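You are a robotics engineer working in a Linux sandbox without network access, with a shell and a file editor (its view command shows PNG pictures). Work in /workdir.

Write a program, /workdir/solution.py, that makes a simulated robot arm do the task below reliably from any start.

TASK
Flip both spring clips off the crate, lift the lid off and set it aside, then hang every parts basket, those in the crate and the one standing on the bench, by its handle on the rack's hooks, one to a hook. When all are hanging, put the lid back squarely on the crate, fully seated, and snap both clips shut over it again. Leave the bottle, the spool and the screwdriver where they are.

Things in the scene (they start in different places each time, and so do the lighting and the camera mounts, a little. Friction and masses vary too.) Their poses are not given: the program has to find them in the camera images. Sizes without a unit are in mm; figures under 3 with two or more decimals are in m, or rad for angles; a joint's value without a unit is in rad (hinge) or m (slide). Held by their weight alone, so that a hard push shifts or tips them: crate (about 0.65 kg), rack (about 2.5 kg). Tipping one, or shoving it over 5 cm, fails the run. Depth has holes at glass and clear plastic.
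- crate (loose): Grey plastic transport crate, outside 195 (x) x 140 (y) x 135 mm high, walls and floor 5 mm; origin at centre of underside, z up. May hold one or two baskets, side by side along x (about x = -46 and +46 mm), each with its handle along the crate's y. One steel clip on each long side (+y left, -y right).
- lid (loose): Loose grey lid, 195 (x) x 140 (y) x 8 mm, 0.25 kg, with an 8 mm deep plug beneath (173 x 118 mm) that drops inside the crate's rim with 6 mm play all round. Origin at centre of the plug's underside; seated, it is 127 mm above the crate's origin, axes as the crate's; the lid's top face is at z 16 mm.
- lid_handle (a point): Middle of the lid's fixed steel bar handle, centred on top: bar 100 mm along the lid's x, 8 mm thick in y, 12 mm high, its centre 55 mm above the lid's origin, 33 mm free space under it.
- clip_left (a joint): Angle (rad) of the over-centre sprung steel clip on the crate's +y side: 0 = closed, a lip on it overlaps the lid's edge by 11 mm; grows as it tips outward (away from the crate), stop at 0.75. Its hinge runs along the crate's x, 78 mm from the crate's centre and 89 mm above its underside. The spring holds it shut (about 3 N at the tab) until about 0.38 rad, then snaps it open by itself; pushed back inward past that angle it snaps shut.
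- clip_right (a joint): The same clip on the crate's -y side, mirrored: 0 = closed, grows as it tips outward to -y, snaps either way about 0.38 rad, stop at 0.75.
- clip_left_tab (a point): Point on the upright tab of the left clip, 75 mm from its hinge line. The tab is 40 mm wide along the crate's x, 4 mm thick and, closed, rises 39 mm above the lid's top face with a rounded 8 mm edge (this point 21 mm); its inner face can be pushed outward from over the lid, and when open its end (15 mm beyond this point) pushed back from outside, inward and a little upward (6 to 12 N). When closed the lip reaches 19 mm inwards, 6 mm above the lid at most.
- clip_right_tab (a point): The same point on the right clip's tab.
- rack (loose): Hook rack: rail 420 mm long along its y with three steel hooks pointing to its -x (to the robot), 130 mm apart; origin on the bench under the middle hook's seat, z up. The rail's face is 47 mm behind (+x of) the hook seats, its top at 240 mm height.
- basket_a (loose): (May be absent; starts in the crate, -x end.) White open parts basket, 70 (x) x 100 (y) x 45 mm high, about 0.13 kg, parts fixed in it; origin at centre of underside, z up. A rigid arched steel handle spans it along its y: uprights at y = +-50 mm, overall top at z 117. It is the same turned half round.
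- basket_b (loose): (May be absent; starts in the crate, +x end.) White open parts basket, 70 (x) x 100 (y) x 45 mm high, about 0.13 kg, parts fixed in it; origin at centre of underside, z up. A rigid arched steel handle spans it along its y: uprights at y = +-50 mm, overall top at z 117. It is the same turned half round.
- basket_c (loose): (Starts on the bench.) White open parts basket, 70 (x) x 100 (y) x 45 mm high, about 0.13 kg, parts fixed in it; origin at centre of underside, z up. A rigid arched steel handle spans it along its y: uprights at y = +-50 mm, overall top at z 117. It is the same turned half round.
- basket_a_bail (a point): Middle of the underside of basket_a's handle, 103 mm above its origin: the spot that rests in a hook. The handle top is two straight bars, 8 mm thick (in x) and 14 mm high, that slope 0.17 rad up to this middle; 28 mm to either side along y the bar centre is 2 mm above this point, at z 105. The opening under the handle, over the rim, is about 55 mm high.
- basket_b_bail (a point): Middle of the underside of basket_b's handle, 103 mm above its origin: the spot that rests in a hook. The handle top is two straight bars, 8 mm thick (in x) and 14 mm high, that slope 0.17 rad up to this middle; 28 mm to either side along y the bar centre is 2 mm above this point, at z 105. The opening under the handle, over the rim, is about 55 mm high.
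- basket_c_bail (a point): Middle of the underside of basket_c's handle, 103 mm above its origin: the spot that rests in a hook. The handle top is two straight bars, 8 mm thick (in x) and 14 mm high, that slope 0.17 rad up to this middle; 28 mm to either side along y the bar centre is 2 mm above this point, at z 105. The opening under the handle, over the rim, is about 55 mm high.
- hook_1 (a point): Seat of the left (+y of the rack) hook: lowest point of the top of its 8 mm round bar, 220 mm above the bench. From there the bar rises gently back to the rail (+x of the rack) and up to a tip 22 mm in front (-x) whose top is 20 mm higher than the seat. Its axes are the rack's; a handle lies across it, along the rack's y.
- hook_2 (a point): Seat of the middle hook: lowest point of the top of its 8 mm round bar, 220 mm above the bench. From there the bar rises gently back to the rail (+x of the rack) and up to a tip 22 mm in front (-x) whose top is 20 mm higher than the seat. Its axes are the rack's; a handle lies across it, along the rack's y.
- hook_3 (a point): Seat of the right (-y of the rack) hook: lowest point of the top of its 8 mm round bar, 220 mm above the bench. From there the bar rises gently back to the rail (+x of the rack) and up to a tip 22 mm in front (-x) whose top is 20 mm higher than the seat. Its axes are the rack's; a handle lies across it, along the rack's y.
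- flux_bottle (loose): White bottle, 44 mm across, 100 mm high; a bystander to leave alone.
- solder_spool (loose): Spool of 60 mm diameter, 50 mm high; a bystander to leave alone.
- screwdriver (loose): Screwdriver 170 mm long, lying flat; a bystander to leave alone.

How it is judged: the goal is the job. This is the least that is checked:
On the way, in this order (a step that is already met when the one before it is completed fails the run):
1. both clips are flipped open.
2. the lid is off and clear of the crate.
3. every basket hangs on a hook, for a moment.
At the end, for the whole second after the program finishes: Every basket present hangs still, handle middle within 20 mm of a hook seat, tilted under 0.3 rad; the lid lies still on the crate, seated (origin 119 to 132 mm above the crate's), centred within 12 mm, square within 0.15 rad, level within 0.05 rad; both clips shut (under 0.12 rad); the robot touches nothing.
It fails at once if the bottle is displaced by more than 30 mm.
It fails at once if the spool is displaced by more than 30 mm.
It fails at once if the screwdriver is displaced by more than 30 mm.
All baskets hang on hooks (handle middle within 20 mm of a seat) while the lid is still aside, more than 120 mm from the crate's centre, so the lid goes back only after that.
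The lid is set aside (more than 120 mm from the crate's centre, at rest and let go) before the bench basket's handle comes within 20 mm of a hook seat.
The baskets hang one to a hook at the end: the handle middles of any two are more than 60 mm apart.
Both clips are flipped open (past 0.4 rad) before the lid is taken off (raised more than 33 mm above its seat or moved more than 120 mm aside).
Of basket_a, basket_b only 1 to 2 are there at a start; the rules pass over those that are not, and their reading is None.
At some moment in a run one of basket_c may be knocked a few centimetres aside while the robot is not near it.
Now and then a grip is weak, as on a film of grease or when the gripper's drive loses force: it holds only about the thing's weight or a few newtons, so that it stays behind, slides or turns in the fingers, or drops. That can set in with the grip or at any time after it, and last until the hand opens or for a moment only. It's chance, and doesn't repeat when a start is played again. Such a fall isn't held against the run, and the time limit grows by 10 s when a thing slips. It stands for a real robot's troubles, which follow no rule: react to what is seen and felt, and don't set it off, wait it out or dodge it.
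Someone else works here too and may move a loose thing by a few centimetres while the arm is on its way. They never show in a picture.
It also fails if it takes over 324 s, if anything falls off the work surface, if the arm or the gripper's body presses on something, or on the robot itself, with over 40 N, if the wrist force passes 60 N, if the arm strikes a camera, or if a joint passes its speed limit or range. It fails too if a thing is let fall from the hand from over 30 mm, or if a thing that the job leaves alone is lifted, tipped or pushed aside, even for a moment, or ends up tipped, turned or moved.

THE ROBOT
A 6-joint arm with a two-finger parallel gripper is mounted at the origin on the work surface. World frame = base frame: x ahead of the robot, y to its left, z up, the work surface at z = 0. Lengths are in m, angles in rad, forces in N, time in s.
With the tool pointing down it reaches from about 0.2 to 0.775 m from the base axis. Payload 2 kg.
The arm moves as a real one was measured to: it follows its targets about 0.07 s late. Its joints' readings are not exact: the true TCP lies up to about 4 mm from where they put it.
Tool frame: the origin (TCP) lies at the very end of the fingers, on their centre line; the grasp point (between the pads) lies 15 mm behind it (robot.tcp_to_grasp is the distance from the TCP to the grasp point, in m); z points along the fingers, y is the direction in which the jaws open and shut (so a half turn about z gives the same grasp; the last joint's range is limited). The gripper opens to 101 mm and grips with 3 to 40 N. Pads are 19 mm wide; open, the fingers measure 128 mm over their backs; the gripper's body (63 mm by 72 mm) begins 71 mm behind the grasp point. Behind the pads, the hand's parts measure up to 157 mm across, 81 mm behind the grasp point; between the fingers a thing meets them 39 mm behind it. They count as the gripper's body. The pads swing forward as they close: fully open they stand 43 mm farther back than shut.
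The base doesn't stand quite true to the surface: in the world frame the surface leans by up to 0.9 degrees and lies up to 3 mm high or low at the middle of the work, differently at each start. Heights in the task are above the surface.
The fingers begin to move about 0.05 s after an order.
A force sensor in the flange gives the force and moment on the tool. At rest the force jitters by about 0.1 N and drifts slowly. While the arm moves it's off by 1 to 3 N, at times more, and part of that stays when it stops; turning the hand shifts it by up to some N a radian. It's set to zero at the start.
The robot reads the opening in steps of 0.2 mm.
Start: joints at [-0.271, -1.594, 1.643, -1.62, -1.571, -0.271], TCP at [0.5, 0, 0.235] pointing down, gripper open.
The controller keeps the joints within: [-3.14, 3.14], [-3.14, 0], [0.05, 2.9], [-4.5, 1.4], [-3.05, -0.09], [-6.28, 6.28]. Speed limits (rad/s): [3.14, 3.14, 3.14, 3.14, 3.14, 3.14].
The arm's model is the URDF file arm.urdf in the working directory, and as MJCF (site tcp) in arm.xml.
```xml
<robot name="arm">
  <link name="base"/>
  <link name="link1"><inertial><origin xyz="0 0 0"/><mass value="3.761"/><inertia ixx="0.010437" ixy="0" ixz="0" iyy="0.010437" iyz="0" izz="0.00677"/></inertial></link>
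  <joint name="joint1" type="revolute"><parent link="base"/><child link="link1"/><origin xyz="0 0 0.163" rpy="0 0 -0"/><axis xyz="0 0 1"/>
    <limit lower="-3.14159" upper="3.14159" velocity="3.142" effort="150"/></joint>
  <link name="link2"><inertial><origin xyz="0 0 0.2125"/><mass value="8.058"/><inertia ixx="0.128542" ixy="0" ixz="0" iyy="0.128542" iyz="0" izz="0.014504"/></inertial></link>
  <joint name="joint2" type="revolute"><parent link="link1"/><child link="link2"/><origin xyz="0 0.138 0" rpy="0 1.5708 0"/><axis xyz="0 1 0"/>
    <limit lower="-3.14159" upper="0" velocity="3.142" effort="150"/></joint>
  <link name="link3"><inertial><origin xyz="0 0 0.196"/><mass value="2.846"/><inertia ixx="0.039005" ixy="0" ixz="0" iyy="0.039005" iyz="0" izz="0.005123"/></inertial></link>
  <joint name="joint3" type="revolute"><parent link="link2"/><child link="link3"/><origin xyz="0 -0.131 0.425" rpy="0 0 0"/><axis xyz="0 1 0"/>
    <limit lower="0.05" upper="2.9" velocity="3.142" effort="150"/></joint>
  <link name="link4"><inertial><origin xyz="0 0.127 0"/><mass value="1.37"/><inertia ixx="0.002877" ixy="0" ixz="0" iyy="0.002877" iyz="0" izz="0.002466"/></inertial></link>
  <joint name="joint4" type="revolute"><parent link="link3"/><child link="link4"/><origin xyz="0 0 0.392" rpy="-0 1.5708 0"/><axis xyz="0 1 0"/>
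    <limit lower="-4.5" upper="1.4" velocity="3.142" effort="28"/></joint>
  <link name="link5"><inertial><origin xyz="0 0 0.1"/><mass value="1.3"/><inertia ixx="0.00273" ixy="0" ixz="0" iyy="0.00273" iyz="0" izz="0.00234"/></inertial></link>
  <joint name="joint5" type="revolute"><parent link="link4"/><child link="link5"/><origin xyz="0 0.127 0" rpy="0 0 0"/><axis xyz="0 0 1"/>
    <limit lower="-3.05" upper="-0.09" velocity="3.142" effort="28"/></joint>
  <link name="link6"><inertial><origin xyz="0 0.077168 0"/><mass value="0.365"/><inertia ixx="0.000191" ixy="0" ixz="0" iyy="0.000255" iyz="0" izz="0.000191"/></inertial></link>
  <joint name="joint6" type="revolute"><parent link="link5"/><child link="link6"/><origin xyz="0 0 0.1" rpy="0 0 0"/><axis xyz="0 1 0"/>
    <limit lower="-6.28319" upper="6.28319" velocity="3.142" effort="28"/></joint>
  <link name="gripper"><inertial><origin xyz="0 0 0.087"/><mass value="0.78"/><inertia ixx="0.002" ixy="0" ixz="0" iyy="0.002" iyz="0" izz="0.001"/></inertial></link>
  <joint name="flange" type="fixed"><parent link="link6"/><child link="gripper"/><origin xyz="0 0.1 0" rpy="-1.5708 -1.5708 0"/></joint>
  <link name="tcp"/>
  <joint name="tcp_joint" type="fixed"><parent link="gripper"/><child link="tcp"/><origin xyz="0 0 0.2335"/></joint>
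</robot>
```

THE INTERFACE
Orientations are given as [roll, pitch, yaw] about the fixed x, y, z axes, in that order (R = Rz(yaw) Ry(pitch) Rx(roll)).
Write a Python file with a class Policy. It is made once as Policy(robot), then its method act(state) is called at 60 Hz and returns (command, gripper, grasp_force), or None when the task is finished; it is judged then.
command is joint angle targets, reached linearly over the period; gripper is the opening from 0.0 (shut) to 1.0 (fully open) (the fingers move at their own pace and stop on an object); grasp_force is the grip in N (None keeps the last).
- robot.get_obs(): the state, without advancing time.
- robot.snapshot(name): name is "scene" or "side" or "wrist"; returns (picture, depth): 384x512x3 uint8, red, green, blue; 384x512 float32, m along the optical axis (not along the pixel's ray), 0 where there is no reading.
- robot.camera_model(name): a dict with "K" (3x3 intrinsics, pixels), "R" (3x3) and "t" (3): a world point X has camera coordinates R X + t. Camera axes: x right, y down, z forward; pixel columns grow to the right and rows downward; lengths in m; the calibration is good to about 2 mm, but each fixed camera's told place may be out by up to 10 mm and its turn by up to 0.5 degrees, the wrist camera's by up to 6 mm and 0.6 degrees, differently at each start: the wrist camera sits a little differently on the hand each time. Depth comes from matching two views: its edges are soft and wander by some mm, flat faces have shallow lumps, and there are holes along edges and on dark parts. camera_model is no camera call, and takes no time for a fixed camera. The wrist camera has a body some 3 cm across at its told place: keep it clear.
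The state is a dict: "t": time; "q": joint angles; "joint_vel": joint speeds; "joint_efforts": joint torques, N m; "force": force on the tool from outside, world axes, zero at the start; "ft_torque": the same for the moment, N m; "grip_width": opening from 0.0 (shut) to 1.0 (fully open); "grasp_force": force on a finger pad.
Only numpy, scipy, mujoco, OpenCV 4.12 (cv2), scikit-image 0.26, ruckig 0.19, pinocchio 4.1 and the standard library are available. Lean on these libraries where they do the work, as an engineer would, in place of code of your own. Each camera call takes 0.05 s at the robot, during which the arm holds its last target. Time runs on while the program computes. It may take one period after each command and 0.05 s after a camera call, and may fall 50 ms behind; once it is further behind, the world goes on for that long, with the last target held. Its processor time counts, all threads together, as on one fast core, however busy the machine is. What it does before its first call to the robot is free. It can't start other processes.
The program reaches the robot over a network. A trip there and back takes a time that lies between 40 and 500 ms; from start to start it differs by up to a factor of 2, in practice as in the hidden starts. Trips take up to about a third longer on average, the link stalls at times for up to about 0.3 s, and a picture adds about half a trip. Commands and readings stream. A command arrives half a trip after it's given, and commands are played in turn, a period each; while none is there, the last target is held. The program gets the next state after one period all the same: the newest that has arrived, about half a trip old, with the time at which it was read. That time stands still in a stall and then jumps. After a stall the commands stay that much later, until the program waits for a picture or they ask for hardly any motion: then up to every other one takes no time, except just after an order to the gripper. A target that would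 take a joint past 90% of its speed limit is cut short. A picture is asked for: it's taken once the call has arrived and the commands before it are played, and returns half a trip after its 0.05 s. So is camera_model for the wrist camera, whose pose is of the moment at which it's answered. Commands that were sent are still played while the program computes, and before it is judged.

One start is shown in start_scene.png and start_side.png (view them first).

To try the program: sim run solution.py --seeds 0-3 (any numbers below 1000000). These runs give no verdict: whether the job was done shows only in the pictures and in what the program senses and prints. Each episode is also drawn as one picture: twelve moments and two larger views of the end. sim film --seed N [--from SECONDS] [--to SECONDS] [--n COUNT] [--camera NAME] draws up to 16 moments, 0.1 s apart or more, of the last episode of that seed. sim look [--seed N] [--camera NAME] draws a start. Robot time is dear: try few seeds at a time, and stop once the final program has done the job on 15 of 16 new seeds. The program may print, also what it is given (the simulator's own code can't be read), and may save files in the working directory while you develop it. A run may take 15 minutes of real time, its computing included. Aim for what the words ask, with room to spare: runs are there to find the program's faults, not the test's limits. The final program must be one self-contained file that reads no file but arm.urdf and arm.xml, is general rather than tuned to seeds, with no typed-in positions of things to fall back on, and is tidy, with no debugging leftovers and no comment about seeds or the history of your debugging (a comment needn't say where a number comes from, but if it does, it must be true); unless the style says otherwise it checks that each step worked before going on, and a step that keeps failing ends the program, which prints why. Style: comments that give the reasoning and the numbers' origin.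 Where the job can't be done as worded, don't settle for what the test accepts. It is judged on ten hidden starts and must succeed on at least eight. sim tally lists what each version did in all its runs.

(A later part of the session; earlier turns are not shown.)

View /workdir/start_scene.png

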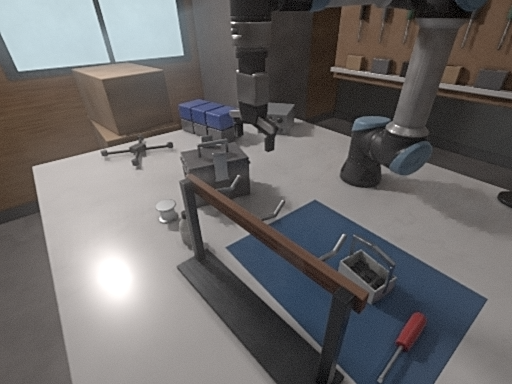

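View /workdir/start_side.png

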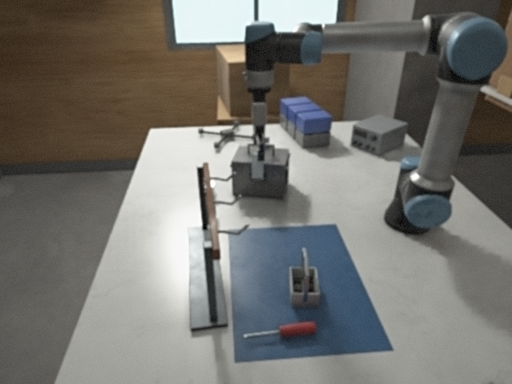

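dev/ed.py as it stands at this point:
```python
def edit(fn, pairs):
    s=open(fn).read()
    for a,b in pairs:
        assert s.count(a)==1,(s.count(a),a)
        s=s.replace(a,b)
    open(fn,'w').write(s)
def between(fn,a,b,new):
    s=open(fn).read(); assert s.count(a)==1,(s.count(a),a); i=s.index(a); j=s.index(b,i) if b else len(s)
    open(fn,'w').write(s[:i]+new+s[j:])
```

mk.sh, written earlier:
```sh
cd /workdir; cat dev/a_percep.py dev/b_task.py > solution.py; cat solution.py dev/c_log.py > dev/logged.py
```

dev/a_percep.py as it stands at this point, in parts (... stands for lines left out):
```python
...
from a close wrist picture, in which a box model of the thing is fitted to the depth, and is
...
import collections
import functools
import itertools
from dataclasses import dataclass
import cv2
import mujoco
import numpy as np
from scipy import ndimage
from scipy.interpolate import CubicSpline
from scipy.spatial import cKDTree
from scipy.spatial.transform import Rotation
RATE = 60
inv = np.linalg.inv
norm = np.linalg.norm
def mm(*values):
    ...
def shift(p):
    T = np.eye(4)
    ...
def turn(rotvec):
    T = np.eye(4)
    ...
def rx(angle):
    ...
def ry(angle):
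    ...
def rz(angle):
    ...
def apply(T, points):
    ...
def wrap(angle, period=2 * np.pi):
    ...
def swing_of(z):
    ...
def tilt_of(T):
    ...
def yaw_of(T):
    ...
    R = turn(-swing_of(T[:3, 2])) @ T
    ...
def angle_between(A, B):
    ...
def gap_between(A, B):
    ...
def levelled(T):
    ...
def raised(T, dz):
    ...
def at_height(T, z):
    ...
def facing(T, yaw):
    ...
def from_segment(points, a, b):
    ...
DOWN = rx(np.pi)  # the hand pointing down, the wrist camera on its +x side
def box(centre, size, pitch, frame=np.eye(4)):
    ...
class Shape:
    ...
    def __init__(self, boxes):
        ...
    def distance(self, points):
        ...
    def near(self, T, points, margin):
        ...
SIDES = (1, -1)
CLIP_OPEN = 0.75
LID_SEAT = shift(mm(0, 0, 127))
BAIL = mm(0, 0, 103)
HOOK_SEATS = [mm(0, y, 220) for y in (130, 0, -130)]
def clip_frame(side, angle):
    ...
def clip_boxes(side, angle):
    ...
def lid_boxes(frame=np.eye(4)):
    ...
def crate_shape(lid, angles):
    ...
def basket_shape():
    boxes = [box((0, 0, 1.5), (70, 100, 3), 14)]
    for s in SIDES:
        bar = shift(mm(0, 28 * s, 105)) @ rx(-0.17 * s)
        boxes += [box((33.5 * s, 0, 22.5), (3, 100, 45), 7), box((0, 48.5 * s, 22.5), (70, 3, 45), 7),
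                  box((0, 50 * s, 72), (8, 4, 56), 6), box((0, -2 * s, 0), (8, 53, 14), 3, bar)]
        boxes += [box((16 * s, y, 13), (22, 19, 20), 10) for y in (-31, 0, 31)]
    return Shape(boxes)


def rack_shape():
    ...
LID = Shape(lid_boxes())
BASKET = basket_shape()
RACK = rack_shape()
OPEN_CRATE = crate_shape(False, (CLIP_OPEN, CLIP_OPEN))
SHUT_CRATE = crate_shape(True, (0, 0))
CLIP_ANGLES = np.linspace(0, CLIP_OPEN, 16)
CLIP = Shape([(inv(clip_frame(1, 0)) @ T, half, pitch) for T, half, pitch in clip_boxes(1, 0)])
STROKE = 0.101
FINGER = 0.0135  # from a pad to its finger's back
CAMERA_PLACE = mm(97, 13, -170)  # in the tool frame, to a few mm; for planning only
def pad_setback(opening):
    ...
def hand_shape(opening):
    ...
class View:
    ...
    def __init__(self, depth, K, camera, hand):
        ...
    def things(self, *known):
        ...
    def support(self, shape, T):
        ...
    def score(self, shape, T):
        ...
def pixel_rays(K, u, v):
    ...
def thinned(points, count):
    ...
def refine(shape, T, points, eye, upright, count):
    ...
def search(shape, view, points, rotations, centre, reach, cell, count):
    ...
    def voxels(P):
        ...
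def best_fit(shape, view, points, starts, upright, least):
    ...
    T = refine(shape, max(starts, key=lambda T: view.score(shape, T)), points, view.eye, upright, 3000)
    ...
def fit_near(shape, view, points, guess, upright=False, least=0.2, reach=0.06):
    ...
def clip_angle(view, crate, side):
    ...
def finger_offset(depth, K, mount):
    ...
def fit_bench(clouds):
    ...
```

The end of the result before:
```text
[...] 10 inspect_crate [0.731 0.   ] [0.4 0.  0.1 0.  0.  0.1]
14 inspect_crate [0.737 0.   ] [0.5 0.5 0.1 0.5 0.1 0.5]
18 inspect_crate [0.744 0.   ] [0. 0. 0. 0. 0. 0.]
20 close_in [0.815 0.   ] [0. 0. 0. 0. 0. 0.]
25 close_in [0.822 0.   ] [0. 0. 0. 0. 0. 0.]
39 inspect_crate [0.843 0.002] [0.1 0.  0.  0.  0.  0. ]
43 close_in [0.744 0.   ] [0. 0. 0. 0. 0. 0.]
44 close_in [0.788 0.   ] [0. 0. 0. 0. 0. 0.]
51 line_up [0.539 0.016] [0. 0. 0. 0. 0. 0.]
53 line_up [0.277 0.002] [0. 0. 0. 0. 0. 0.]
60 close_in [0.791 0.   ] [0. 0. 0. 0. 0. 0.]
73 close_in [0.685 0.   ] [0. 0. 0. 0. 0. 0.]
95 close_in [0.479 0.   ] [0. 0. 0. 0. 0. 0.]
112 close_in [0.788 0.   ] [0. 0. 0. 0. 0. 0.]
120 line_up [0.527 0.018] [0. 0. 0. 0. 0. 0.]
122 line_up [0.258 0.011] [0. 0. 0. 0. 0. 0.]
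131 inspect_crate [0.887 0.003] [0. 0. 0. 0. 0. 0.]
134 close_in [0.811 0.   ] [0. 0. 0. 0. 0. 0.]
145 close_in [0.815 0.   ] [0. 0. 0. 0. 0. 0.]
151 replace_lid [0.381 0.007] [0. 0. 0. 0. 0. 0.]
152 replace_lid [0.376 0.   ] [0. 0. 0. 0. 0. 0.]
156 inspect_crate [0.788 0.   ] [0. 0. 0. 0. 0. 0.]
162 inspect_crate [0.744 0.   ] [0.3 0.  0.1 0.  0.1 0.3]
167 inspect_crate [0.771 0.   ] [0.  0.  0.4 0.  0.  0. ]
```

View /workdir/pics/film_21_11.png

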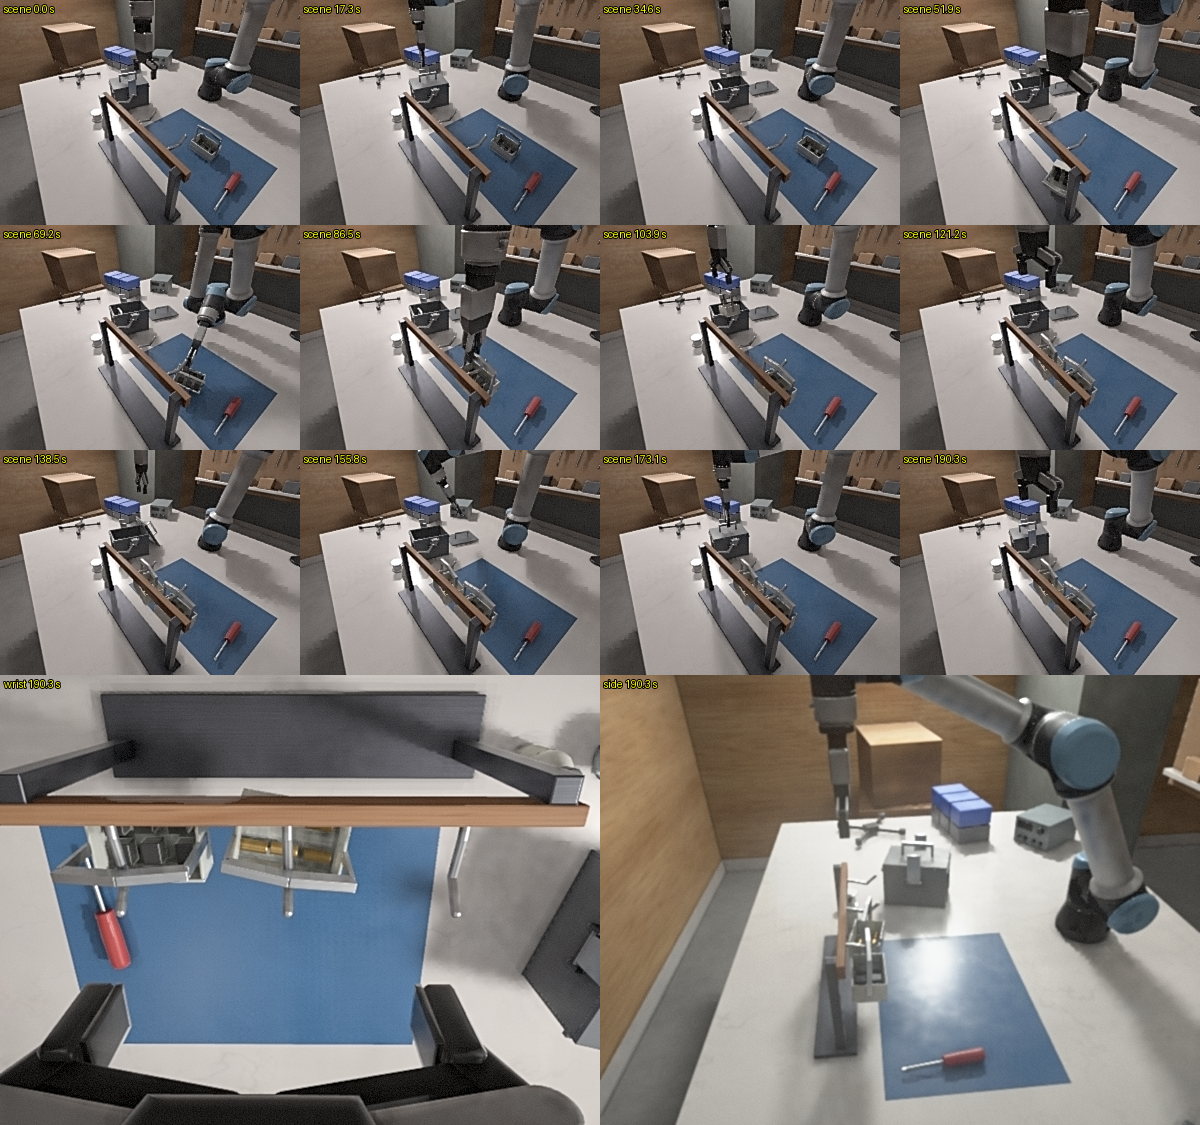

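```bash
cd /workdir; python - <<'E'
import sys; sys.path.insert(0,'dev')
from ed import *
edit('dev/a_percep.py',[("        boxes += [box((16 * s, y, 13), (22, 19, 20), 10) for y in (-31, 0, 31)]","        # The contents differ from basket to basket, so they are hardly sampled.\n        boxes += [box((16 * s, y, 13), (22, 19, 20), 40) for y in (-31, 0, 31)]")])
E
sh dev/mk.sh; OMP_NUM_THREADS=1 python dev/t3.py data/run_2215443.pkl | grep close_in; wc -l dev/a_percep.py dev/b_task.py; sed -n 1,420p dev/b_task.py
```

```bash
cd /workdir; sed -n '421,$p' dev/b_task.py
```

```text
20 close_in [0.828 0.   ] [0. 0. 0. 0. 0. 0.]
37 close_in [0.837 0.   ] [0. 0. 0. 0. 0. 0.]
38 close_in [0.807 0.   ] [0.  0.  0.  0.  0.  0.1]
56 close_in [0.663 0.   ] [0. 0. 0. 0. 0. 0.]
78 close_in [0.819 0.   ] [0. 0. 0. 0. 0. 0.]
93 close_in [0.819 0.   ] [0. 0. 0. 0. 0. 0.]
106 close_in [0.827 0.   ] [0. 0. 0. 0. 0. 0.]
127 close_in [0.832 0.   ] [0. 0. 0. 0. 0. 0.]
143 close_in [0.768 0.   ] [0. 0. 0. 0. 0. 0.]
161 close_in [0.835 0.   ] [0. 0. 0. 0. 0. 0.]
  450 dev/a_percep.py
  898 dev/b_task.py
 1348 total


# ----------------------------------------------------------------------------- the arm

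class Hitch(Exception):
    """A step did not work; it may be tried again."""


class Bump(Hitch):
    """The hand met an unexpected force and has gone back to where its move began."""


class GiveUp(Exception):
    """The job cannot be finished."""


class Arm:
    """Kinematics in the bench frame."""

    def __init__(self):
        self.model = mujoco.MjModel.from_xml_path("arm.xml")
        self.data = mujoco.MjData(self.model)
        self.bench = np.eye(4)  # the bench frame in the base frame

    def in_base(self, q):
        self.data.qpos[:] = q
        mujoco.mj_kinematics(self.model, self.data)
        T = shift(self.data.site_xpos[0])
        T[:3, :3] = self.data.site_xmat[0].reshape(3, 3)
        return T

    def tcp(self, q):
        return inv(self.bench) @ self.in_base(q)

    def wrist(self, q):
        """Centres of the three wrist joints."""
        self.in_base(q)
        return apply(inv(self.bench), np.array([self.data.body(f"link{n}").xpos for n in (4, 5, 6)]))

    def clear_of_itself(self, q):
        """Whether hand, camera and outer wrist (radii up to 50 mm) clear the upper arm and base (65 mm)."""
        parts = np.vstack([apply(self.in_base(q), np.array([mm(0, 0, 0), mm(0, 0, -120), mm(0, 0, -233), CAMERA_PLACE])),
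                           self.data.body("link5").xpos, self.data.body("link6").xpos])
        shoulder = self.data.body("link2")
        elbow = shoulder.xpos + 0.425 * shoulder.xmat.reshape(3, 3)[:, 2]
        links = ((shoulder.xpos, elbow), (np.zeros(3), self.data.body("link1").xpos))
        return all(from_segment(parts, a, b).min() > 0.115 for a, b in links)

    def solve(self, T, q):
        """The joints nearest to q that reach T safely and well inside their ranges, or None."""
        goal, q, J = self.bench @ T, q.copy(), np.zeros((6, 6))
        low, high = self.model.jnt_range.T
        for _ in range(25):
            now = self.in_base(q)
            error = np.r_[goal[:3, 3] - now[:3, 3], Rotation.from_matrix(goal[:3, :3] @ now[:3, :3].T).as_rotvec()]
            if norm(error) < 1e-5:
                return q if np.all((q > low + 0.1) & (q < high - 0.1)) and self.clear_of_itself(q) else None
            mujoco.mj_comPos(self.model, self.data)
            mujoco.mj_jacSite(self.model, self.data, J[:3], J[3:], 0)
            q += np.clip(np.linalg.solve(J.T @ J + 1e-6 * np.eye(6), J.T @ error), -0.4, 0.4)
        return None

    def plan(self, q, goals, steps=16):
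        """A joint spline over 0..1 through the goals, its length and its angle; None if out of reach.

        Yaw and tilt are blended apart, and yaw never wraps, so the last joint cannot wind up.
        """
        knots = np.array([np.r_[T[:3, 3], yaw_of(T @ DOWN), swing_of(-T[:3, 2])] for T in [self.tcp(q), *goals]])
        legs = np.diff(knots, axis=0)
        lengths, angles = norm(legs[:, :3], axis=1), norm(legs[:, 3:], axis=1)
        along = np.r_[0, np.cumsum(lengths + 0.1 * angles + 1e-6)]
        stations = np.linspace(0, 1, steps + 1)
        joints = [q]
        for s in stations[1:]:
            k = np.array([np.interp(s * along[-1], along, column) for column in knots.T])
            joints.append(self.solve(shift(k[:3]) @ turn(k[4:]) @ rz(k[3]) @ DOWN, joints[-1]))
            if joints[-1] is None:
                return None
        return CubicSpline(stations, joints), lengths.sum(), angles.sum()


# ------------------------------------------------------------------ things and grasps

PAD_DEPTH = shift(mm(0, 0, 13))  # the fingertips reach this far past the middle of what they hold


@dataclass(eq=False)
class Grasp:
    pose: np.ndarray  # the TCP in the thing's frame
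    width: float      # of what lies between the pads

    @property
    def opening(self):
        """On the way in: 7 mm spare each side of a handle, which still fits by the crate's wall."""
        return max(self.width, 0.008) + 0.014


def grasp_at(place, width, pitch=0.0):
    """Pads centred on the frame `place`; they lie flat on the part at any pitch about the jaws' axis."""
    return Grasp(place @ ry(pitch) @ PAD_DEPTH @ shift([0, 0, pad_setback(width)]), width)


def all_grasps(holds):
    return [grasp_at(rz(end) @ place @ rz(flip), width, pitch) for (place, width), end, flip, pitch
            in itertools.product(holds, (0, np.pi), (0, np.pi), np.linspace(-1.2, 1.2, 9))]


# A basket is held 24 mm off its middle, which leaves 10 mm between the pads and the hook; the
# middle is on the camera's side.  The lid is held over its centre of mass.
BASKET_BAR = (shift(mm(0, -24, 105.5)) @ rz(np.pi / 2) @ DOWN, 0.008)
LID_BAR = (shift(mm(0, 0, 55)) @ DOWN, 0.008)
# A fallen basket can also be taken by an upright, or by a long side between rim and floor.
BASKET_UPRIGHTS = [(shift(mm(0, -50, 72)) @ DOWN @ ry(pitch), 0.004) for pitch in (-0.45, 0.45)]
BASKET_SIDES = [(shift(mm(28, y, 22.5)) @ ry(-np.pi / 2) @ rz(np.pi / 2), 0.045) for y in (-20, 0, 20)]


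@dataclass(eq=False)
class Thing:
    name: str
    shape: Shape
    grasp: Grasp        # the usual one
    odd_grasps: list    # for when it has fallen awkwardly
    pose: np.ndarray
    lost: bool = False  # it fell, so `pose` only says where to start looking
    hook: int | None = None

    def lowest(self, pose):
        return apply(pose, self.shape.samples)[:, 2].min()


def new_lid(pose):
    return Thing("lid", LID, grasp_at(*LID_BAR), all_grasps([LID_BAR]), pose)


def new_basket(name, pose):
    return Thing(name, BASKET, grasp_at(*BASKET_BAR), all_grasps([BASKET_BAR, *BASKET_UPRIGHTS, *BASKET_SIDES]), pose)


def tumbles():
    """Rotations about 0.35 rad apart, for a half-turn symmetric thing tilted by up to 1.75 rad."""
    swings = [np.zeros(3)]
    for tilt in np.arange(1, 6) * 0.35:
        for a in np.linspace(0, 2 * np.pi, round(2 * np.pi * np.sin(tilt) / 0.35), endpoint=False):
            swings.append(tilt * np.array([np.cos(a), np.sin(a), 0]))
    return [turn(swing) @ rz(yaw) for swing in swings for yaw in np.arange(9) * np.pi / 9]


def without_specks(points):
    if len(points) < 8:
        return points[:0]
    return points[cKDTree(points).query(points, k=[6])[0][:, 0] < 0.012]


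# ---------------------------------------------------------------------------- the job

FREE, CARRY, NEAR, TOUCH = 0.30, 0.18, 0.06, 0.025  # mean speeds, m/s
TRAVEL_Z = 0.29       # fingertips 50 mm over the rail, the tallest thing in reach
SURVEY_Z = 0.36
CLUTTER_Z = 0.016     # lower things are lost in the fixed cameras' 10 mm and 0.5 degrees of error
HOVER = 0.05          # for the last look before a grasp: fingertips about 30 mm over the handle
BUMP_FORCE = 15.0     # N; twice what shutting a clip was seen to take
TURN_DRIFT = 6.0      # N per rad of turning the hand; the sensor was seen to shift by about 4
GRIP_FORCE = 16.0     # N; over six times the lid's weight, yet a jammed load slips well below the wrist's 60 N
MAX_LEAN = 1.05       # rad; the hand's body then still clears the bench over a lying basket
RELEASE_GAP = 0.002   # things are let go this far above their support: what the camera is good to
STANDOFF = 0.095      # a basket this far before the hooks passes those that hang by 25 mm
HOOK_CLEARANCE = 0.032  # bail over the seat: 12 mm above the hook's tip, the rim 18 mm below its bar


class Policy:
    """The job is written as generators; each `yield` is one control period."""

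    def __init__(self, robot):
        self.robot, self.arm = robot, Arm()
        self.state = self.q = self.job = None
        self.recent = collections.deque(maxlen=RATE // 4)  # joint readings of the last quarter second
        self.free_force = np.zeros(3)
        self.opening = STROKE
        self.K = self.mount = None
        self.crate = self.rack = self.lid = None
        self.clips = (0, 0)
        self.baskets = []
        self.ground = self.clutter = None
        self.held = self.grasp = self.in_hand = None  # the load, how it was taken, its pose in the hand

    def act(self, state):
        self.state = state
        self.recent.append(np.array(state["q"]))
        if self.job is None:
            self.q, self.job = np.array(state["q"]), self.run()
        try:
            next(self.job)
        except StopIteration:
            return None
        except GiveUp as reason:
            self.say(f"giving up: {reason}")
            return None
        return self.q, self.opening / STROKE, GRIP_FORCE

    def say(self, text):
        print(f"[{self.state['t']:5.1f} s] {text}")

    def run(self):
        yield from self.persist("survey", self.survey)
        yield from self.persist("open the clips", self.set_clips, CLIP_OPEN)
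        yield from self.persist("set the lid aside", self.remove_lid)
        yield from self.persist("look into the crate", self.find_crate_baskets)
        yield from self.hang_all()
        yield from self.persist("close the crate", self.close_crate, tries=7)
        yield from self.hang_all()
        self.say(f"done: {len(self.baskets)} baskets hang, the lid is seated and both clips are shut")

    def persist(self, name, step, *args, tries=5):
        """Run a step until its own checks pass."""
        for _ in range(tries):
            try:
                yield from self.free_hand()
                yield from step(*args)
                self.say(f"{name}: ok")
                return
            except Hitch as hitch:
                self.say(f"{name}: {hitch}")
        raise GiveUp(f"could not {name} in {tries} tries")

    # -- moving

    @property
    def hand(self):
        return self.arm.tcp(self.q)

    @property
    def width(self):
        return self.state["grip_width"] * STROKE

    def wait(self, seconds):
        for _ in range(round(seconds * RATE)):
            yield

    def move(self, *goals, speed=FREE):
        """A minimum-jerk move.  It backs off from a bump, and brakes when the load is gone."""
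        plan = self.arm.plan(self.q, goals)
        if plan is None:
            raise Hitch("a pose is out of reach")
        path, length, angle = plan
        if length < 0.0003 and angle < 0.003:
            return
        # Minimum jerk peaks at 1.875 times the mean speed: joints stay under 2 of their 3.14 rad/s.
        # The root term keeps short moves gentle.
        joint_time = 1.875 * np.abs(path(np.linspace(0, 1, 17), 1)).max() / 2.0
        duration = max(0.3, length / speed, np.sqrt(length / speed * 0.8), joint_time, angle / (5 * speed))
        # The move may begin in contact, so the force at the last picture is a second baseline.
        baselines = np.array([self.state["force"], self.free_force])
        limit = BUMP_FORCE + TURN_DRIFT * angle
        u, pace, trouble = 0.0, 1.0, None
        while u < 1 if pace > 0 else u > 0:
            if trouble is None and norm(baselines - self.state["force"], axis=1).min() > limit:
                trouble = Bump("unexpected force on the hand")
            elif trouble is None and self.load_gone():
                trouble = self.drop()
            if trouble is not None:
                pace = max(pace - 0.12, -1)
                if pace <= 0 and not isinstance(trouble, Bump):
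                    break
            u = np.clip(u + pace / (duration * RATE), 0, 1)
            self.q = path(u ** 3 * (10 - 15 * u + 6 * u * u))
            yield
        if trouble is not None:
            raise trouble

    def travel(self, goal, opening, height=TRAVEL_Z):
        """Take the empty hand over everything to the goal; the jaws move only once it is clear."""
        if self.hand[2, 3] < height - 0.005:
            yield from self.move(at_height(self.hand, height))
        self.opening = opening
        if goal[2, 3] < height:
            yield from self.move(at_height(goal, height))
        yield from self.move(goal)
        yield from self.set_jaws(opening)

    def set_jaws(self, opening):
        """Open or shut the empty jaws, and wait for the reading to follow."""
        self.opening = opening
        for _ in range(4 * RATE):
            if abs(self.width - opening) < 0.002:
                return
            yield
        raise Hitch("the jaws are blocked")

    # -- seeing

    def picture(self):
        """The wrist camera's depth, once the arm has caught up with its target."""
        yield from self.wait(0.25)
        depth = self.robot.snapshot("wrist")[1]
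        self.state = self.robot.get_obs()
        self.free_force = np.array(self.state["force"])
        return depth, np.array(self.state["q"])

    def wrist_view(self, depth, q):
        hand = self.arm.tcp(q)
        return View(depth, self.K, hand @ self.mount, hand)

    def look(self):
        return self.wrist_view(*(yield from self.picture()))

    def camera(self, name):
        told = self.robot.camera_model(name)
        T = shift(told["t"])
        T[:3, :3] = told["R"]
        return np.array(told["K"]), inv(self.arm.bench) @ inv(T)

    def overhead(self, point, yaw, height=SURVEY_Z):
        """The hand pose whose camera has the point in the part of its picture clear of the fingers."""
        ahead = CAMERA_PLACE[0] - np.tan(0.36) * (height - CAMERA_PLACE[2] - point[2])
        pose = shift([point[0], point[1], height]) @ rz(yaw) @ shift([-ahead, 0, 0]) @ DOWN
        radius = norm(pose[:2, 3])
        pose[:2, 3] *= np.clip(radius, 0.28, 0.7) / radius
        return pose

    def known(self, *but):
        """(shape, pose) of all that is in a known place."""
        things = [t for t in [self.lid, *self.baskets] if t not in but and not t.lost and t is not self.held]
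        return [(crate_shape(False, self.clips), self.crate), (RACK, self.rack)] + [(t.shape, t.pose) for t in things]

    def obstacles(self, *but):
        return np.vstack([self.clutter] + [apply(T, shape.samples) for shape, T in self.known(*but)])

    def update_support(self, name, pose):
        """Set the pose of the "crate" or the "rack"; the baskets in or on it have moved with it."""
        before = getattr(self, name)
        for basket in self.baskets:
            if basket.hook is not None if name == "rack" else basket is not self.held and self.over_crate(basket, 0.08):
                basket.pose = pose @ inv(before) @ basket.pose
        setattr(self, name, pose)

    def over_crate(self, thing, within):
        return norm((thing.pose - self.crate)[:2, 3]) < within

    def others_removed(self, view, thing):
        """The view's points without the other things, after following a shifted crate or rack."""
        for name, shape in (("crate", crate_shape(False, self.clips)), ("rack", RACK)):
            seen, through = view.support(shape, getattr(self, name))
            if through > 0.03 + 0.1 * seen:
                found = fit_near(shape, view, view.things(), getattr(self, name), upright=True, least=0.1)
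                if found is not None:
                    self.update_support(name, found)
        return view.things(*self.known(thing))

    def survey(self):
        """Calibrate the wrist camera on the fingers and the bench, and find the things."""
        self.arm.bench = np.eye(4)
        yield from self.travel(at_height(self.hand, SURVEY_Z), 0.0)
        shots = [(yield from self.picture())]
        self.K, camera = self.camera("wrist")
        self.mount = inv(self.hand) @ camera
        self.mount = shift(-finger_offset(shots[0][0], self.K, self.mount)) @ self.mount

        fixed = [View(self.robot.snapshot(name)[1], *self.camera(name), self.hand) for name in ("scene", "side")]
        start = self.hand
        self.crate = facing(self.find_on_bench("crate", SHUT_CRATE, fixed, np.pi), 0)
        self.rack = self.find_on_bench("rack", RACK, fixed, 2 * np.pi, (SHUT_CRATE, self.crate))
        basket = self.find_on_bench("bench basket", BASKET, fixed, np.pi, (SHUT_CRATE, self.crate), (RACK, self.rack))
        self.lid, self.baskets = new_lid(self.crate @ LID_SEAT), [new_basket("bench basket", basket)]

        between = (basket[:3, 3] + self.rack[:3, 3]) / 2
        for point, yaw in ((between, np.pi / 2), (self.crate[:3, 3], yaw_of(self.crate))):
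            yield from self.travel(self.overhead(point, yaw), STROKE)
            shots.append((yield from self.picture()))
        self.arm.bench, tilt = fit_bench([(self.wrist_view(d, q).points, self.arm.tcp(q)) for d, q in shots])
        self.mount = tilt @ self.mount
        views = [self.wrist_view(*shot) for shot in shots]

        def sharpened(name, shape, view, rough):
            found = fit_near(shape, view, view.things(), at_height(levelled(rough), 0), upright=True, least=0.1)
            if found is None:
                raise Hitch(f"the wrist camera does not see the {name}")
            return found

        rough = [(SHUT_CRATE, self.crate), (RACK, self.rack), (BASKET, basket), (hand_shape(0.0), start)]
        self.rack = sharpened("rack", RACK, views[1], self.rack)
        self.crate = sharpened("crate", SHUT_CRATE, views[2], self.crate)
        self.baskets[0].pose = at_height(basket, 0)
        self.lid.pose = self.crate @ LID_SEAT
        self.map_bench(fixed, views, rough)

    def find_on_bench(self, name, shape, views, period, *known):
        """Search all of the bench that the hand can reach ahead of the base."""
        rotations = [rz(a) for a in np.arange(-period / 2, period / 2, 0.1)]
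        for view in views:
            points = view.things(*known)
            starts = search(shape, view, points, rotations, np.array([0.48, 0, 0]), (0.3, 0.6, 0.008), 0.008, 4)
            found = best_fit(shape, view, points, starts, True, 0.3)
            if found is not None:
                return found
        raise Hitch(f"the fixed cameras do not see the {name}")

    def map_bench(self, fixed, wrist, things):
        """Note where bare bench was seen, and the clutter: whatever stands there and is not ours."""
        points = np.vstack([apply(inv(self.arm.bench), v.points) for v in fixed] + [v.points for v in wrist])
        points = points[(norm(points[:, :2], axis=1) < 0.85) & (np.abs(points[:, 2] - 0.1) < 0.12)]
        tall = points[:, 2] > CLUTTER_Z
        self.ground, points = points[~tall], np.vstack([points[tall]] + [view.things() for view in wrist])
        for shape, T in things + self.known():
            points = points[~shape.near(T, points, 0.025)]
        self.clutter = thinned(without_specks(points), 4000)

    def free_spot(self, thing, yaw, margin):
        """An upright pose on bare bench near the thing, or None; the lid is kept off the baskets' way."""
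        cell, half = 0.01, 90

        def cells(points):
            return tuple(np.clip(np.round(points[..., :2] / cell).astype(int) + half, 0, 2 * half).T)

        bare = np.zeros((2 * half + 1,) * 2, bool)
        bare[cells(self.ground)] = True
        bare = ndimage.binary_closing(bare, iterations=2)
        bare[cells(self.obstacles(thing))] = False
        room = ndimage.distance_transform_edt(bare) * cell
        spots = np.array([(x, y, 0) for x in np.arange(0.1, 0.65, 0.01) for y in np.arange(-0.6, 0.6, 0.01)])
        spots = spots[np.abs(norm(spots, axis=1) - 0.47) < 0.16]  # the hand works freely at 0.31 to 0.63 m
```

```text
        footprint = apply(rz(yaw), thinned(thing.shape.samples, 250))
        spots = spots[room[cells(spots[:, None] + footprint)].min(axis=0) >= margin]
        if len(spots) == 0:
            return None
        cost = norm(spots[:, :2] - thing.pose[:2, 3], axis=1)
        if thing is self.lid:
            front = apply(self.rack, np.array([-STANDOFF, 0, 0]))
            cost += 3 * np.maximum(0.22 - from_segment(spots[:, :2], self.crate[:2, 3], front[:2]), 0)
            # Lengthwise, a lid that slips over the crate's edge leans on it; sideways it may turn over.
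            cost += np.abs(apply(inv(self.crate), spots)[:, 1])
        return at_height(shift(spots[cost.argmin()]) @ rz(yaw), self.crate[2, 3])

    # -- the clips and the lid

    def lid_seated(self):
        """A plug caught on the rim lifts that side by 8 mm: the middle by 4 mm, with 0.04 rad of tilt."""
        error = inv(self.crate @ LID_SEAT) @ self.lid.pose
        return not self.lid.lost and abs(error[2, 3]) < 0.003 and tilt_of(error) < 0.02

    def lid_aside(self):
        lid = self.lid
        return not lid.lost and not self.over_crate(lid, 0.16) and lid.pose[2, 3] < 0.01 and tilt_of(lid.pose) < 0.1

    def inspect_crate(self):
        """Measure the crate, with its lid seated or aside; returns the clips' angles and the view."""
        above = self.crate @ shift(mm(-10, 0, 235)) @ DOWN
        height = 0.23 if gap_between(self.hand, above) < 0.2 else TRAVEL_Z
        yield from self.travel(above, STROKE if self.lid_aside() else 0.0, height)
        view = yield from self.look()
        if self.lid_aside():
            crate = fit_near(crate_shape(False, self.clips), view, view.things(), self.crate, upright=True)
            if crate is None:
                raise Hitch("the crate is not where it was")
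        else:  # a seated lid is within its 6 mm of play of the crate, near enough to find the clips
            lid = fit_near(LID, view, view.things(), self.lid.pose, least=0.3)
            self.lid.lost = lid is None
            if lid is not None:
                self.lid.pose = facing(lid, yaw_of(self.crate))
            if not self.lid_seated():
                raise Hitch("the lid is not seated")
            crate = at_height(levelled(self.lid.pose), self.crate[2, 3])
        angles = [clip_angle(view, crate, side) for side in SIDES]
        if None in angles:
            raise Hitch("cannot make out the clips")
        self.clips = tuple(CLIP_OPEN if angle > CLIP_OPEN / 2 else 0 for angle in angles)
        if not self.lid_aside():
            points = view.things((LID, self.lid.pose))
            crate = refine(crate_shape(False, self.clips), crate, points, view.eye, True, 3000)
        self.update_support("crate", at_height(crate, self.crate[2, 3]))
        return [clip_angle(view, self.crate, side) for side in SIDES], view

    def set_clips(self, wanted):
        for _ in range(6):
            angles, _ = yield from self.inspect_crate()
            wrong = [side for side, angle in zip(SIDES, angles) if angle is None or abs(angle - wanted) > 0.11]
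            if not wrong:
                return
            yield from self.set_jaws(0.0)
            yield from self.flip_clip(wrong[0], wanted)
        raise Hitch("a clip does not stay")

    def flip_clip(self, side, wanted):
        """Push the tab past its 0.38 rad dead point with the back of the shut fingers.

        The fingers follow the tab's arc, so they do not rub on it and drag the light crate along.
        """
        def tips(angle, radius, outward, down):
            y, z = 0.078 + radius * np.sin(angle) + outward, 0.089 + radius * np.cos(angle) - down
            return self.crate @ shift([0, side * y, z]) @ DOWN

        if wanted == CLIP_OPEN:  # fingertips on the inner face, at least 7 mm over the swinging lip
            arc = [tips(a, 0.080, -0.002 - FINGER, 0) for a in np.linspace(0, 0.52, 5)]
            start = tips(0, 0.080, -0.016 - FINGER, 0)
        else:  # the tab's round end on the pad's back, 12 mm above the fingertips
            arc = [tips(a, 0.089, 0.004 + FINGER, 0.012) for a in np.linspace(CLIP_OPEN, 0.2, 5)]
            start = tips(CLIP_OPEN, 0.089, 0.016 + FINGER, 0.012)
        yield from self.move(at_height(start, 0.21))
        view = yield from self.look()
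        seen, through = view.support(CLIP, self.crate @ clip_frame(side, CLIP_OPEN - wanted))
        if through > 0.4 * seen:
            raise Hitch("the clip has moved")
        yield from self.move(start, speed=NEAR)
        yield from self.move(*arc, speed=0.035)
        yield from self.move(at_height(self.hand, 0.23))

    def remove_lid(self):
        if self.lid.lost:
            yield from self.locate(self.lid)
        if not self.lid_aside() and not self.within_easy_reach(self.lid):
            yield from self.stand_up(self.lid)
        elif not self.lid_aside():
            yield from self.take(self.lid)
            yield from self.set_aside()
        yield from self.locate(self.lid)
        if not self.lid_aside():
            raise Hitch("the lid does not lie flat beside the crate")

    def find_crate_baskets(self):
        _, view = yield from self.inspect_crate()
        points = view.things(*self.known())
        found = []
        for name, x in (("near crate basket", -46), ("far crate basket", 46)):
            slot = self.crate @ shift(mm(x, 0, 5))
            pose = fit_near(BASKET, view, points, slot, upright=True, reach=0.02)
            if pose is not None:
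                found.append(new_basket(name, pose))
        inside = np.abs(apply(inv(self.crate), points) - mm(0, 0, 75)) < mm(82, 55, 55)
        left = points[inside.all(axis=1)]
        for basket in found:
            left = left[~BASKET.near(basket.pose, left, 0.012)]
        if not found or len(without_specks(left)) > 150:
            raise Hitch("cannot make out the crate's contents")
        self.baskets += found

    def close_crate(self):
        if self.lid.lost:
            yield from self.locate(self.lid)
        if not self.lid_seated():
            yield from self.replace_lid()
        yield from self.set_clips(0)

    def replace_lid(self):
        if self.lid_aside():
            yield from self.set_clips(CLIP_OPEN)  # finds the crate afresh, and reopens a clip knocked shut
        yield from self.take(self.lid)
        seat = facing(self.crate @ LID_SEAT, yaw_of(self.lid.pose))
        yield from self.carry(raised(seat, 0.045))
        # The lid hides the crate from here on, but the open clips show on both sides of it.
        for height in (0.02, 0.0):
            view = yield from self.look()
            if self.measure_load(view)[1] > 0.15:
                raise Hitch("the lid has turned in the fingers")
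            points = view.things((LID, self.lid.pose))
            crate = fit_near(crate_shape(False, self.clips), view, points, self.crate, upright=True, least=0.02)
            if crate is None:
                raise Hitch("the crate is not under the lid")
            self.crate = at_height(crate, self.crate[2, 3])
            seat = facing(self.crate @ LID_SEAT, yaw_of(self.lid.pose))
            yield from self.bring(at_height(seat, self.lid.pose[2, 3]), NEAR)
            yield from self.bring(raised(seat, height + RELEASE_GAP), NEAR if height else 0.012)
        yield from self.release(seat)

    # -- taking and putting down

    def usual_grasp(self, thing):
        """The hand's pose for the usual grasp, from the side that needs the least turning later on."""
        thing.pose = facing(thing.pose, yaw_of(self.crate if thing is self.lid else self.rack))
        return thing.pose @ thing.grasp.pose

    def clearance(self, pose, grasp, obstacles):
        """Room around the hand that takes a thing at `pose`, and on its way in along its own axis."""
        shape, hand = hand_shape(grasp.opening), pose @ grasp.pose
        if apply(hand, shape.samples)[:, 2].min() < 0.006:
            return 0.0
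        local = apply(inv(hand), obstacles)
        local = local[np.all((local > shape.lo - [0.02, 0.02, 0.1]) & (local < shape.hi + 0.02), axis=1)]
        room = 0.02
        for back in (0, 0.02, 0.045, 0.07, 0.1):
            room = shape.distance(local + [0, 0, back]).min(initial=room)
            if room == 0:
                break
        return room

    def within_easy_reach(self, thing):
        hand = self.usual_grasp(thing)
        return (tilt_of(thing.pose) < 0.35 and self.clearance(thing.pose, thing.grasp, self.obstacles(thing)) > 0.002
                and self.arm.plan(self.q, [hand], 4) is not None)

    def locate(self, thing):
        """Find the thing from above: where it was, or else anywhere around, in any attitude."""
        centre = apply(thing.pose, (thing.shape.lo + thing.shape.hi) / 2)
        centre[2] = min(centre[2], 0.08)
        for yaw, height in ((0, 0.32), (np.pi / 2, 0.40), (-np.pi / 2, 0.44)):
            yield from self.travel(self.overhead(centre, yaw, height), STROKE)
            view = yield from self.look()
            points = self.others_removed(view, thing)
            found = None if thing.lost else fit_near(thing.shape, view, points, thing.pose, least=0.3)
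            if found is None:
                reach = (height - 0.14, height - 0.14, 0.09)
                starts = search(thing.shape, view, points, tumbles(), np.r_[centre[:2], 0.09], reach, 0.01, 10)
                found = best_fit(thing.shape, view, points, starts, False, 0.3)
            if found is not None:
                thing.pose, thing.lost = found, False
                return
        thing.lost = True
        raise Hitch(f"cannot find the {thing.name}")

    def close_in(self, thing, grasp):
        """Hover over the grasp until a fresh picture agrees with the aim; then go in and grip."""
        back = shift([0, 0, -HOVER])
        for _ in range(4):
            aim = thing.pose @ grasp.pose
            yield from self.move(aim @ back, speed=CARRY)
            yield from self.set_jaws(grasp.opening)
            view = yield from self.look()
            found = fit_near(thing.shape, view, self.others_removed(view, thing), thing.pose, least=0.15)
            if found is None:
                thing.lost = True
                yield from self.move(aim @ back @ back)
                raise Hitch(f"the {thing.name} is not where it was")
            thing.pose = found
            if gap_between(found @ grasp.pose, aim) < 0.008 and angle_between(found @ grasp.pose, aim) < 0.1:
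                break
            if self.clearance(found, grasp, self.obstacles(thing)) < 0.002:
                raise Hitch(f"the {thing.name} has been moved into a tight spot")
        else:
            raise Hitch(f"the {thing.name} does not keep still")
        aim = thing.pose @ grasp.pose
        yield from self.move(aim @ back, speed=NEAR)
        yield from self.move(aim, speed=0.04)
        self.opening = 0.0
        for _ in range(2 * RATE):
            if self.width < grasp.width / 2 or self.gripping():
                break
            yield
        yield from self.wait(0.3)
        self.held, self.grasp, self.in_hand = thing, grasp, inv(grasp.pose)
        if self.load_gone() or self.width > grasp.width + 0.004 or not self.gripping():
            yield from self.release(thing.pose)
            raise Hitch(f"the fingers did not close firmly on the {thing.name}")
        resting = thing.pose
        # A look after the first 15 mm shows whether it came along as it should.
        yield from self.move(raised(aim, 0.015), speed=NEAR)
        slid, turned = self.measure_load((yield from self.look()))
        if slid > 0.005 or turned > 0.1 or not self.gripping():
            spare = thing.lowest(thing.pose) - thing.lowest(resting) - RELEASE_GAP
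            yield from self.move(raised(self.hand, -np.clip(spare, 0, 0.015)), speed=NEAR)
            yield from self.release(resting)
            raise Hitch(f"the {thing.name} slipped in the fingers")

    def take(self, thing):
        """End with the thing in the usual grasp, just off its support."""
        if thing.lost or not self.within_easy_reach(thing):
            yield from self.locate(thing)
            if not self.within_easy_reach(thing):
                yield from self.stand_up(thing)
                yield from self.locate(thing)
                if not self.within_easy_reach(thing):
                    raise Hitch(f"the {thing.name} did not stay upright")
        hover = self.usual_grasp(thing) @ shift([0, 0, -HOVER])
        if gap_between(self.hand, hover) > 0.06:
            yield from self.travel(hover, thing.grasp.opening)
        yield from self.close_in(thing, thing.grasp)

    def stand_up(self, thing):
        """Take a fallen or hemmed-in thing any way that fits, and stand it on bare bench."""
        self.say(f"the {thing.name} lies awkwardly (tilt {tilt_of(thing.pose):.2f} rad): standing it up")
        grasp, spot = self.plan_stand_up(thing)
        yield from self.travel(thing.pose @ grasp.pose @ shift([0, 0, -2 * HOVER]), grasp.opening)
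        yield from self.close_in(thing, grasp)
        yield from self.put_down(spot)

    def plan_stand_up(self, thing):
        """The roomiest grasp with the hand most upright, both where the thing lies and at its spot."""
        around = self.obstacles(thing)
        obstacles = np.vstack([around, apply(thing.pose, thing.shape.samples)])
        rooms = [(grasp, self.clearance(thing.pose, grasp, obstacles)) for grasp in thing.odd_grasps
                 if tilt_of(thing.pose @ grasp.pose @ DOWN) < MAX_LEAN]
        tree = cKDTree(around)

        def arrive(q, *goals):
            plan = self.arm.plan(q, goals)
            clear = plan is not None and tree.query(self.arm.wrist(plan[0](1)))[0].min() > 0.07
            return plan[0](1) if clear else None

        # A basket rights itself from 0.6 rad, as its low centre of mass is then inside its edge.
        # Failing that it is laid in the open as it is, where the next try has more grasps.
        swing = swing_of(thing.pose[:3, 2])
        leftovers = [0] if thing is self.lid else [0, min(0.6 / max(norm(swing), 1e-6), 1), 1]
        levels = [spot for extra in (0, 0.04, 0.08) if (spot := self.spot_for(thing, extra)) is not None]
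        for leftover, level in itertools.product(leftovers, levels):
            spot = shift(level[:3, 3]) @ turn(leftover * swing) @ rz(yaw_of(level))
            spot = raised(spot, level[2, 3] - thing.lowest(spot))
            options = []
            for grasp, room in rooms:
                lean = max(tilt_of(T @ grasp.pose @ DOWN) for T in (thing.pose, spot))
                if room > 0.002 and lean < MAX_LEAN:
                    options.append((lean - 60 * min(room, 0.006), grasp))
            for _, grasp in sorted(options, key=lambda option: option[0]):
                before, after = thing.pose @ grasp.pose, spot @ grasp.pose
                if self.clearance(spot, grasp, around) > 0.005:
                    q = arrive(self.q, before @ shift([0, 0, -2 * HOVER]), before)
                    if q is not None and arrive(q, raised(before, 0.15), raised(after, 0.15), after) is not None:
                        return grasp, spot
        thing.lost = True
        raise Hitch(f"no way to get hold of the {thing.name}")

    def gripping(self):
        return self.state["grasp_force"] > GRIP_FORCE / 2

    def load_gone(self):
        return self.held is not None and self.width < self.grasp.width / 2

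    def drop(self):
        """Note that the load has left the fingers, and where."""
        thing, self.held = self.held, None
        thing.pose, thing.lost = self.arm.tcp(self.recent[0]) @ self.in_hand, True
        return Hitch(f"the {thing.name} slipped out of the fingers")

    def measure_load(self, view):
        """Measure how the load sits in the hand; returns how far it has slid and turned."""
        if self.load_gone():
            raise self.drop()
        thing, hand = self.held, self.hand
        points = view.things(*self.known())
        if np.sum(norm(points - hand[:3, 3], axis=1) < 0.06) < 30:
            raise self.drop()
        expected = hand @ self.in_hand
        found = best_fit(thing.shape, view, points, [expected], False, 0.3)
        if found is None:  # between flat pads it can only slide, and pivot about the jaws' axis
            pivots = [hand @ inv(PAD_DEPTH) @ shift([0, 0, z]) @ ry(a) @ PAD_DEPTH @ self.in_hand
                      for a in np.linspace(-1.2, 1.2, 13) for z in (0, 0.012)]
            found = best_fit(thing.shape, view, points, pivots, False, 0.2)
        if found is None:
            thing.pose = expected
            raise Hitch(f"cannot make out the {thing.name} in the hand")
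        before, self.in_hand, thing.pose = self.in_hand, inv(hand) @ found, found
        pads = inv(PAD_DEPTH)
        return gap_between(inv(before) @ pads, inv(self.in_hand) @ pads), angle_between(before, self.in_hand)

    def bring(self, pose, speed):
        """Move the load itself to the pose."""
        yield from self.move(pose @ inv(self.in_hand), speed=speed)
        self.held.pose = pose

    def carry(self, goal):
        """Carry the load to over the goal, no higher than needed: a slip then does least harm."""
        thing = self.held
        thing.pose = self.hand @ self.in_hand
        yield from self.leave_rack()
        obstacles = self.obstacles()
        lean = max(tilt_of(T @ inv(self.in_hand) @ DOWN) for T in (thing.pose, goal))
        if lean < 0.4:  # the way leads along the rack's front, so only a leaning hand must rise over it
            obstacles = obstacles[~self.on_rack(obstacles)]
        radius = max(norm(thing.shape.hi[:2]) + 0.015, 0.25 * np.sin(lean))
        on_way = from_segment(obstacles[:, :2], thing.pose[:2, 3], goal[:2, 3]) < radius
        sag = max(T[2, 3] - thing.lowest(T) for T in (thing.pose, goal)) + 0.02 * tilt_of(thing.pose)
        height = max(obstacles[on_way, 2].max(initial=CLUTTER_Z) + 0.015 + sag, thing.pose[2, 3])
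        yield from self.bring(at_height(thing.pose, height), 0.12)
        if self.measure_load((yield from self.look()))[0] > 0.003:
            yield from self.bring(at_height(thing.pose, height), NEAR)
        corner = apply(inv(self.rack), thing.pose[:3, 3])
        if thing is not self.lid and corner[0] > 0.01 - STANDOFF:  # get in front of the rack before passing it
            yield from self.bring(shift(-(corner[0] + STANDOFF) * self.rack[:3, 0]) @ thing.pose, CARRY)
        yield from self.bring(at_height(goal, height), CARRY)
        yield from self.bring(goal, 0.12)

    def leave_rack(self):
        """Draw a load that is under or on the hooks straight out to the front."""
        thing = self.held
        body = apply(inv(self.rack) @ thing.pose, thing.shape.samples)
        overhang = body[:, 0].max() + STANDOFF - 0.04
        if overhang < 0.003 or np.abs(body[:, 1]).min() > 0.215 or self.over_crate(thing, 0.12):
            return
        if body[:, 2].max() > 0.2:  # threaded on a hook
            bail = apply(inv(self.rack) @ thing.pose, BAIL)
            yield from self.bring(raised(thing.pose, HOOK_SEATS[0][2] + HOOK_CLEARANCE - bail[2]), NEAR)
        yield from self.bring(shift(-overhang * self.rack[:3, 0]) @ thing.pose, NEAR)

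    def on_rack(self, points):
        return np.all(np.abs(apply(inv(self.rack), points) - mm(45, 0, 130)) < mm(90, 220, 135), axis=1)

    def spot_for(self, thing, extra_room=0.0):
        yaw = yaw_of(thing.pose)
        if thing is self.lid:  # lined up with the crate, ready to go back
            return self.free_spot(thing, yaw + wrap(yaw_of(self.crate) - yaw, np.pi), 0.04 + extra_room)
        return self.free_spot(thing, yaw, 0.06 + extra_room)

    def put_down(self, spot):
        thing, bench = self.held, self.crate[2, 3]
        yield from self.carry(raised(spot, bench + 0.025 - thing.lowest(spot)))
        view = yield from self.look()
        self.measure_load(view)
        around = view.points[norm(view.points[:, :2] - spot[:2, 3], axis=1) < 0.16, 2]
        if np.sum(np.abs(around) < 0.006) > 200:
            bench = np.median(around[np.abs(around) < 0.006])
        spot = raised(spot, bench - thing.lowest(spot))
        yield from self.bring(raised(spot, RELEASE_GAP), TOUCH)
        yield from self.release(at_height(levelled(spot), bench))

    def set_aside(self):
        self.held.pose = self.hand @ self.in_hand
        spot = self.spot_for(self.held)
        if spot is None:
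            raise GiveUp(f"no room on the bench for the {self.held.name}")
        yield from self.put_down(spot)

    def release(self, pose):
        self.held.pose, self.held = pose, None
        yield from self.wait(0.15)
        yield from self.set_jaws(self.grasp.opening)
        yield from self.move(self.hand @ shift([0, 0, -HOVER]), speed=0.12)

    def free_hand(self):
        """Before a step begins, put down whatever a failed one has left in the hand."""
        if self.held is not None:
            yield from self.set_aside()

    # -- the baskets

    def hook_under(self, pose):
        """The hook on whose seat a basket at this pose hangs, or None."""
        gaps = norm(apply(self.rack, np.array(HOOK_SEATS)) - apply(pose, BAIL), axis=1)
        return int(gaps.argmin()) if gaps.min() < 0.014 and tilt_of(pose) < 0.25 else None

    def hang_all(self):
        for _ in range(4):
            if all(basket.hook is not None for basket in self.baskets):
                yield from self.persist("look over the rack", self.check_rack)
            waiting = [basket for basket in self.baskets if basket.hook is None]
            if not waiting:
                return
            for basket in waiting:
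                yield from self.persist(f"hang the {basket.name}", self.hang, basket, tries=7)
        raise GiveUp("the baskets do not stay on their hooks")

    def check_rack(self):
        """See from above whether each basket that was hung still hangs."""
        yield from self.travel(self.overhead(apply(self.rack, mm(0, 0, 200)), yaw_of(self.rack), 0.38), STROKE)
        view = yield from self.look()
        self.measure_rack(view)
        for basket in self.baskets:
            self.check_hanging(view, basket)

    def measure_rack(self, view):
        things = [(BASKET, basket.pose) for basket in self.baskets if not basket.lost]
        rack = fit_near(RACK, view, view.things(*things), self.rack, upright=True, least=0.1, reach=0.055)
        if rack is None:
            raise Hitch("the rack is not where it was")
        self.update_support("rack", rack)

    def check_hanging(self, view, basket):
        found = fit_near(BASKET, view, view.things(*self.known(basket)), basket.pose, reach=0.02)
        basket.hook = None if found is None else self.hook_under(found)
        basket.pose, basket.lost = basket.pose if found is None else found, basket.hook is None

    def hang(self, basket):
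        if basket.lost:
            yield from self.locate(basket)
            basket.hook = self.hook_under(basket.pose)
            if basket.hook is not None:
                return
        yield from self.take(basket)
        # The hooks nearest the crate are used, the farthest of them first, so that the ways are
        # short and no load has to pass a hanging basket.
        hooks = np.argsort(norm(apply(self.rack, np.array(HOOK_SEATS)) - self.crate[:3, 3], axis=1))
        taken = [other.hook for other in self.baskets]
        hook = [h for h in hooks[:len(self.baskets)] if h not in taken][-1]

        def bail_at(x, z):
            """The load's pose that has its bail at (x, z) from the seat, with the hand upright."""
            pose = self.rack @ rz(np.pi / 2) @ DOWN @ self.in_hand
            return shift(apply(self.rack, HOOK_SEATS[hook] + [x, 0, z]) - apply(pose, BAIL)) @ pose

        def line_up(x):
            """Look at load and rack, and correct, until the bail is at x and high enough for the tip."""
            for _ in range(3):
                view = yield from self.look()
                self.measure_load(view)
                self.measure_rack(view)
                if tilt_of(basket.pose) > 0.5 or apply(self.in_hand, BAIL)[0] < 0.017:
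                    raise Hitch("the basket has slipped too far in the fingers to go on a hook")
                error = gap_between(basket.pose, bail_at(x, HOOK_CLEARANCE))
                yield from self.bring(bail_at(x, HOOK_CLEARANCE), NEAR)
                if error < 0.01:
                    return
            raise Hitch("cannot line the basket up with its hook")

        yield from self.carry(bail_at(-STANDOFF, HOOK_CLEARANCE))
        yield from line_up(-STANDOFF)
        # A handle 8 mm thick comes to rest 4 mm behind and 2 mm above the bottom of the hook's vee.
        yield from self.bring(bail_at(0.004, HOOK_CLEARANCE), 0.08)
        yield from line_up(0.004)
        yield from self.bring(bail_at(0.004, 0.002 + RELEASE_GAP), 0.035)
        yield from self.release(self.rack @ shift(HOOK_SEATS[hook] - BAIL))
        self.check_hanging((yield from self.look()), basket)
        if basket.hook is None:
            raise Hitch("the basket does not hang")
```

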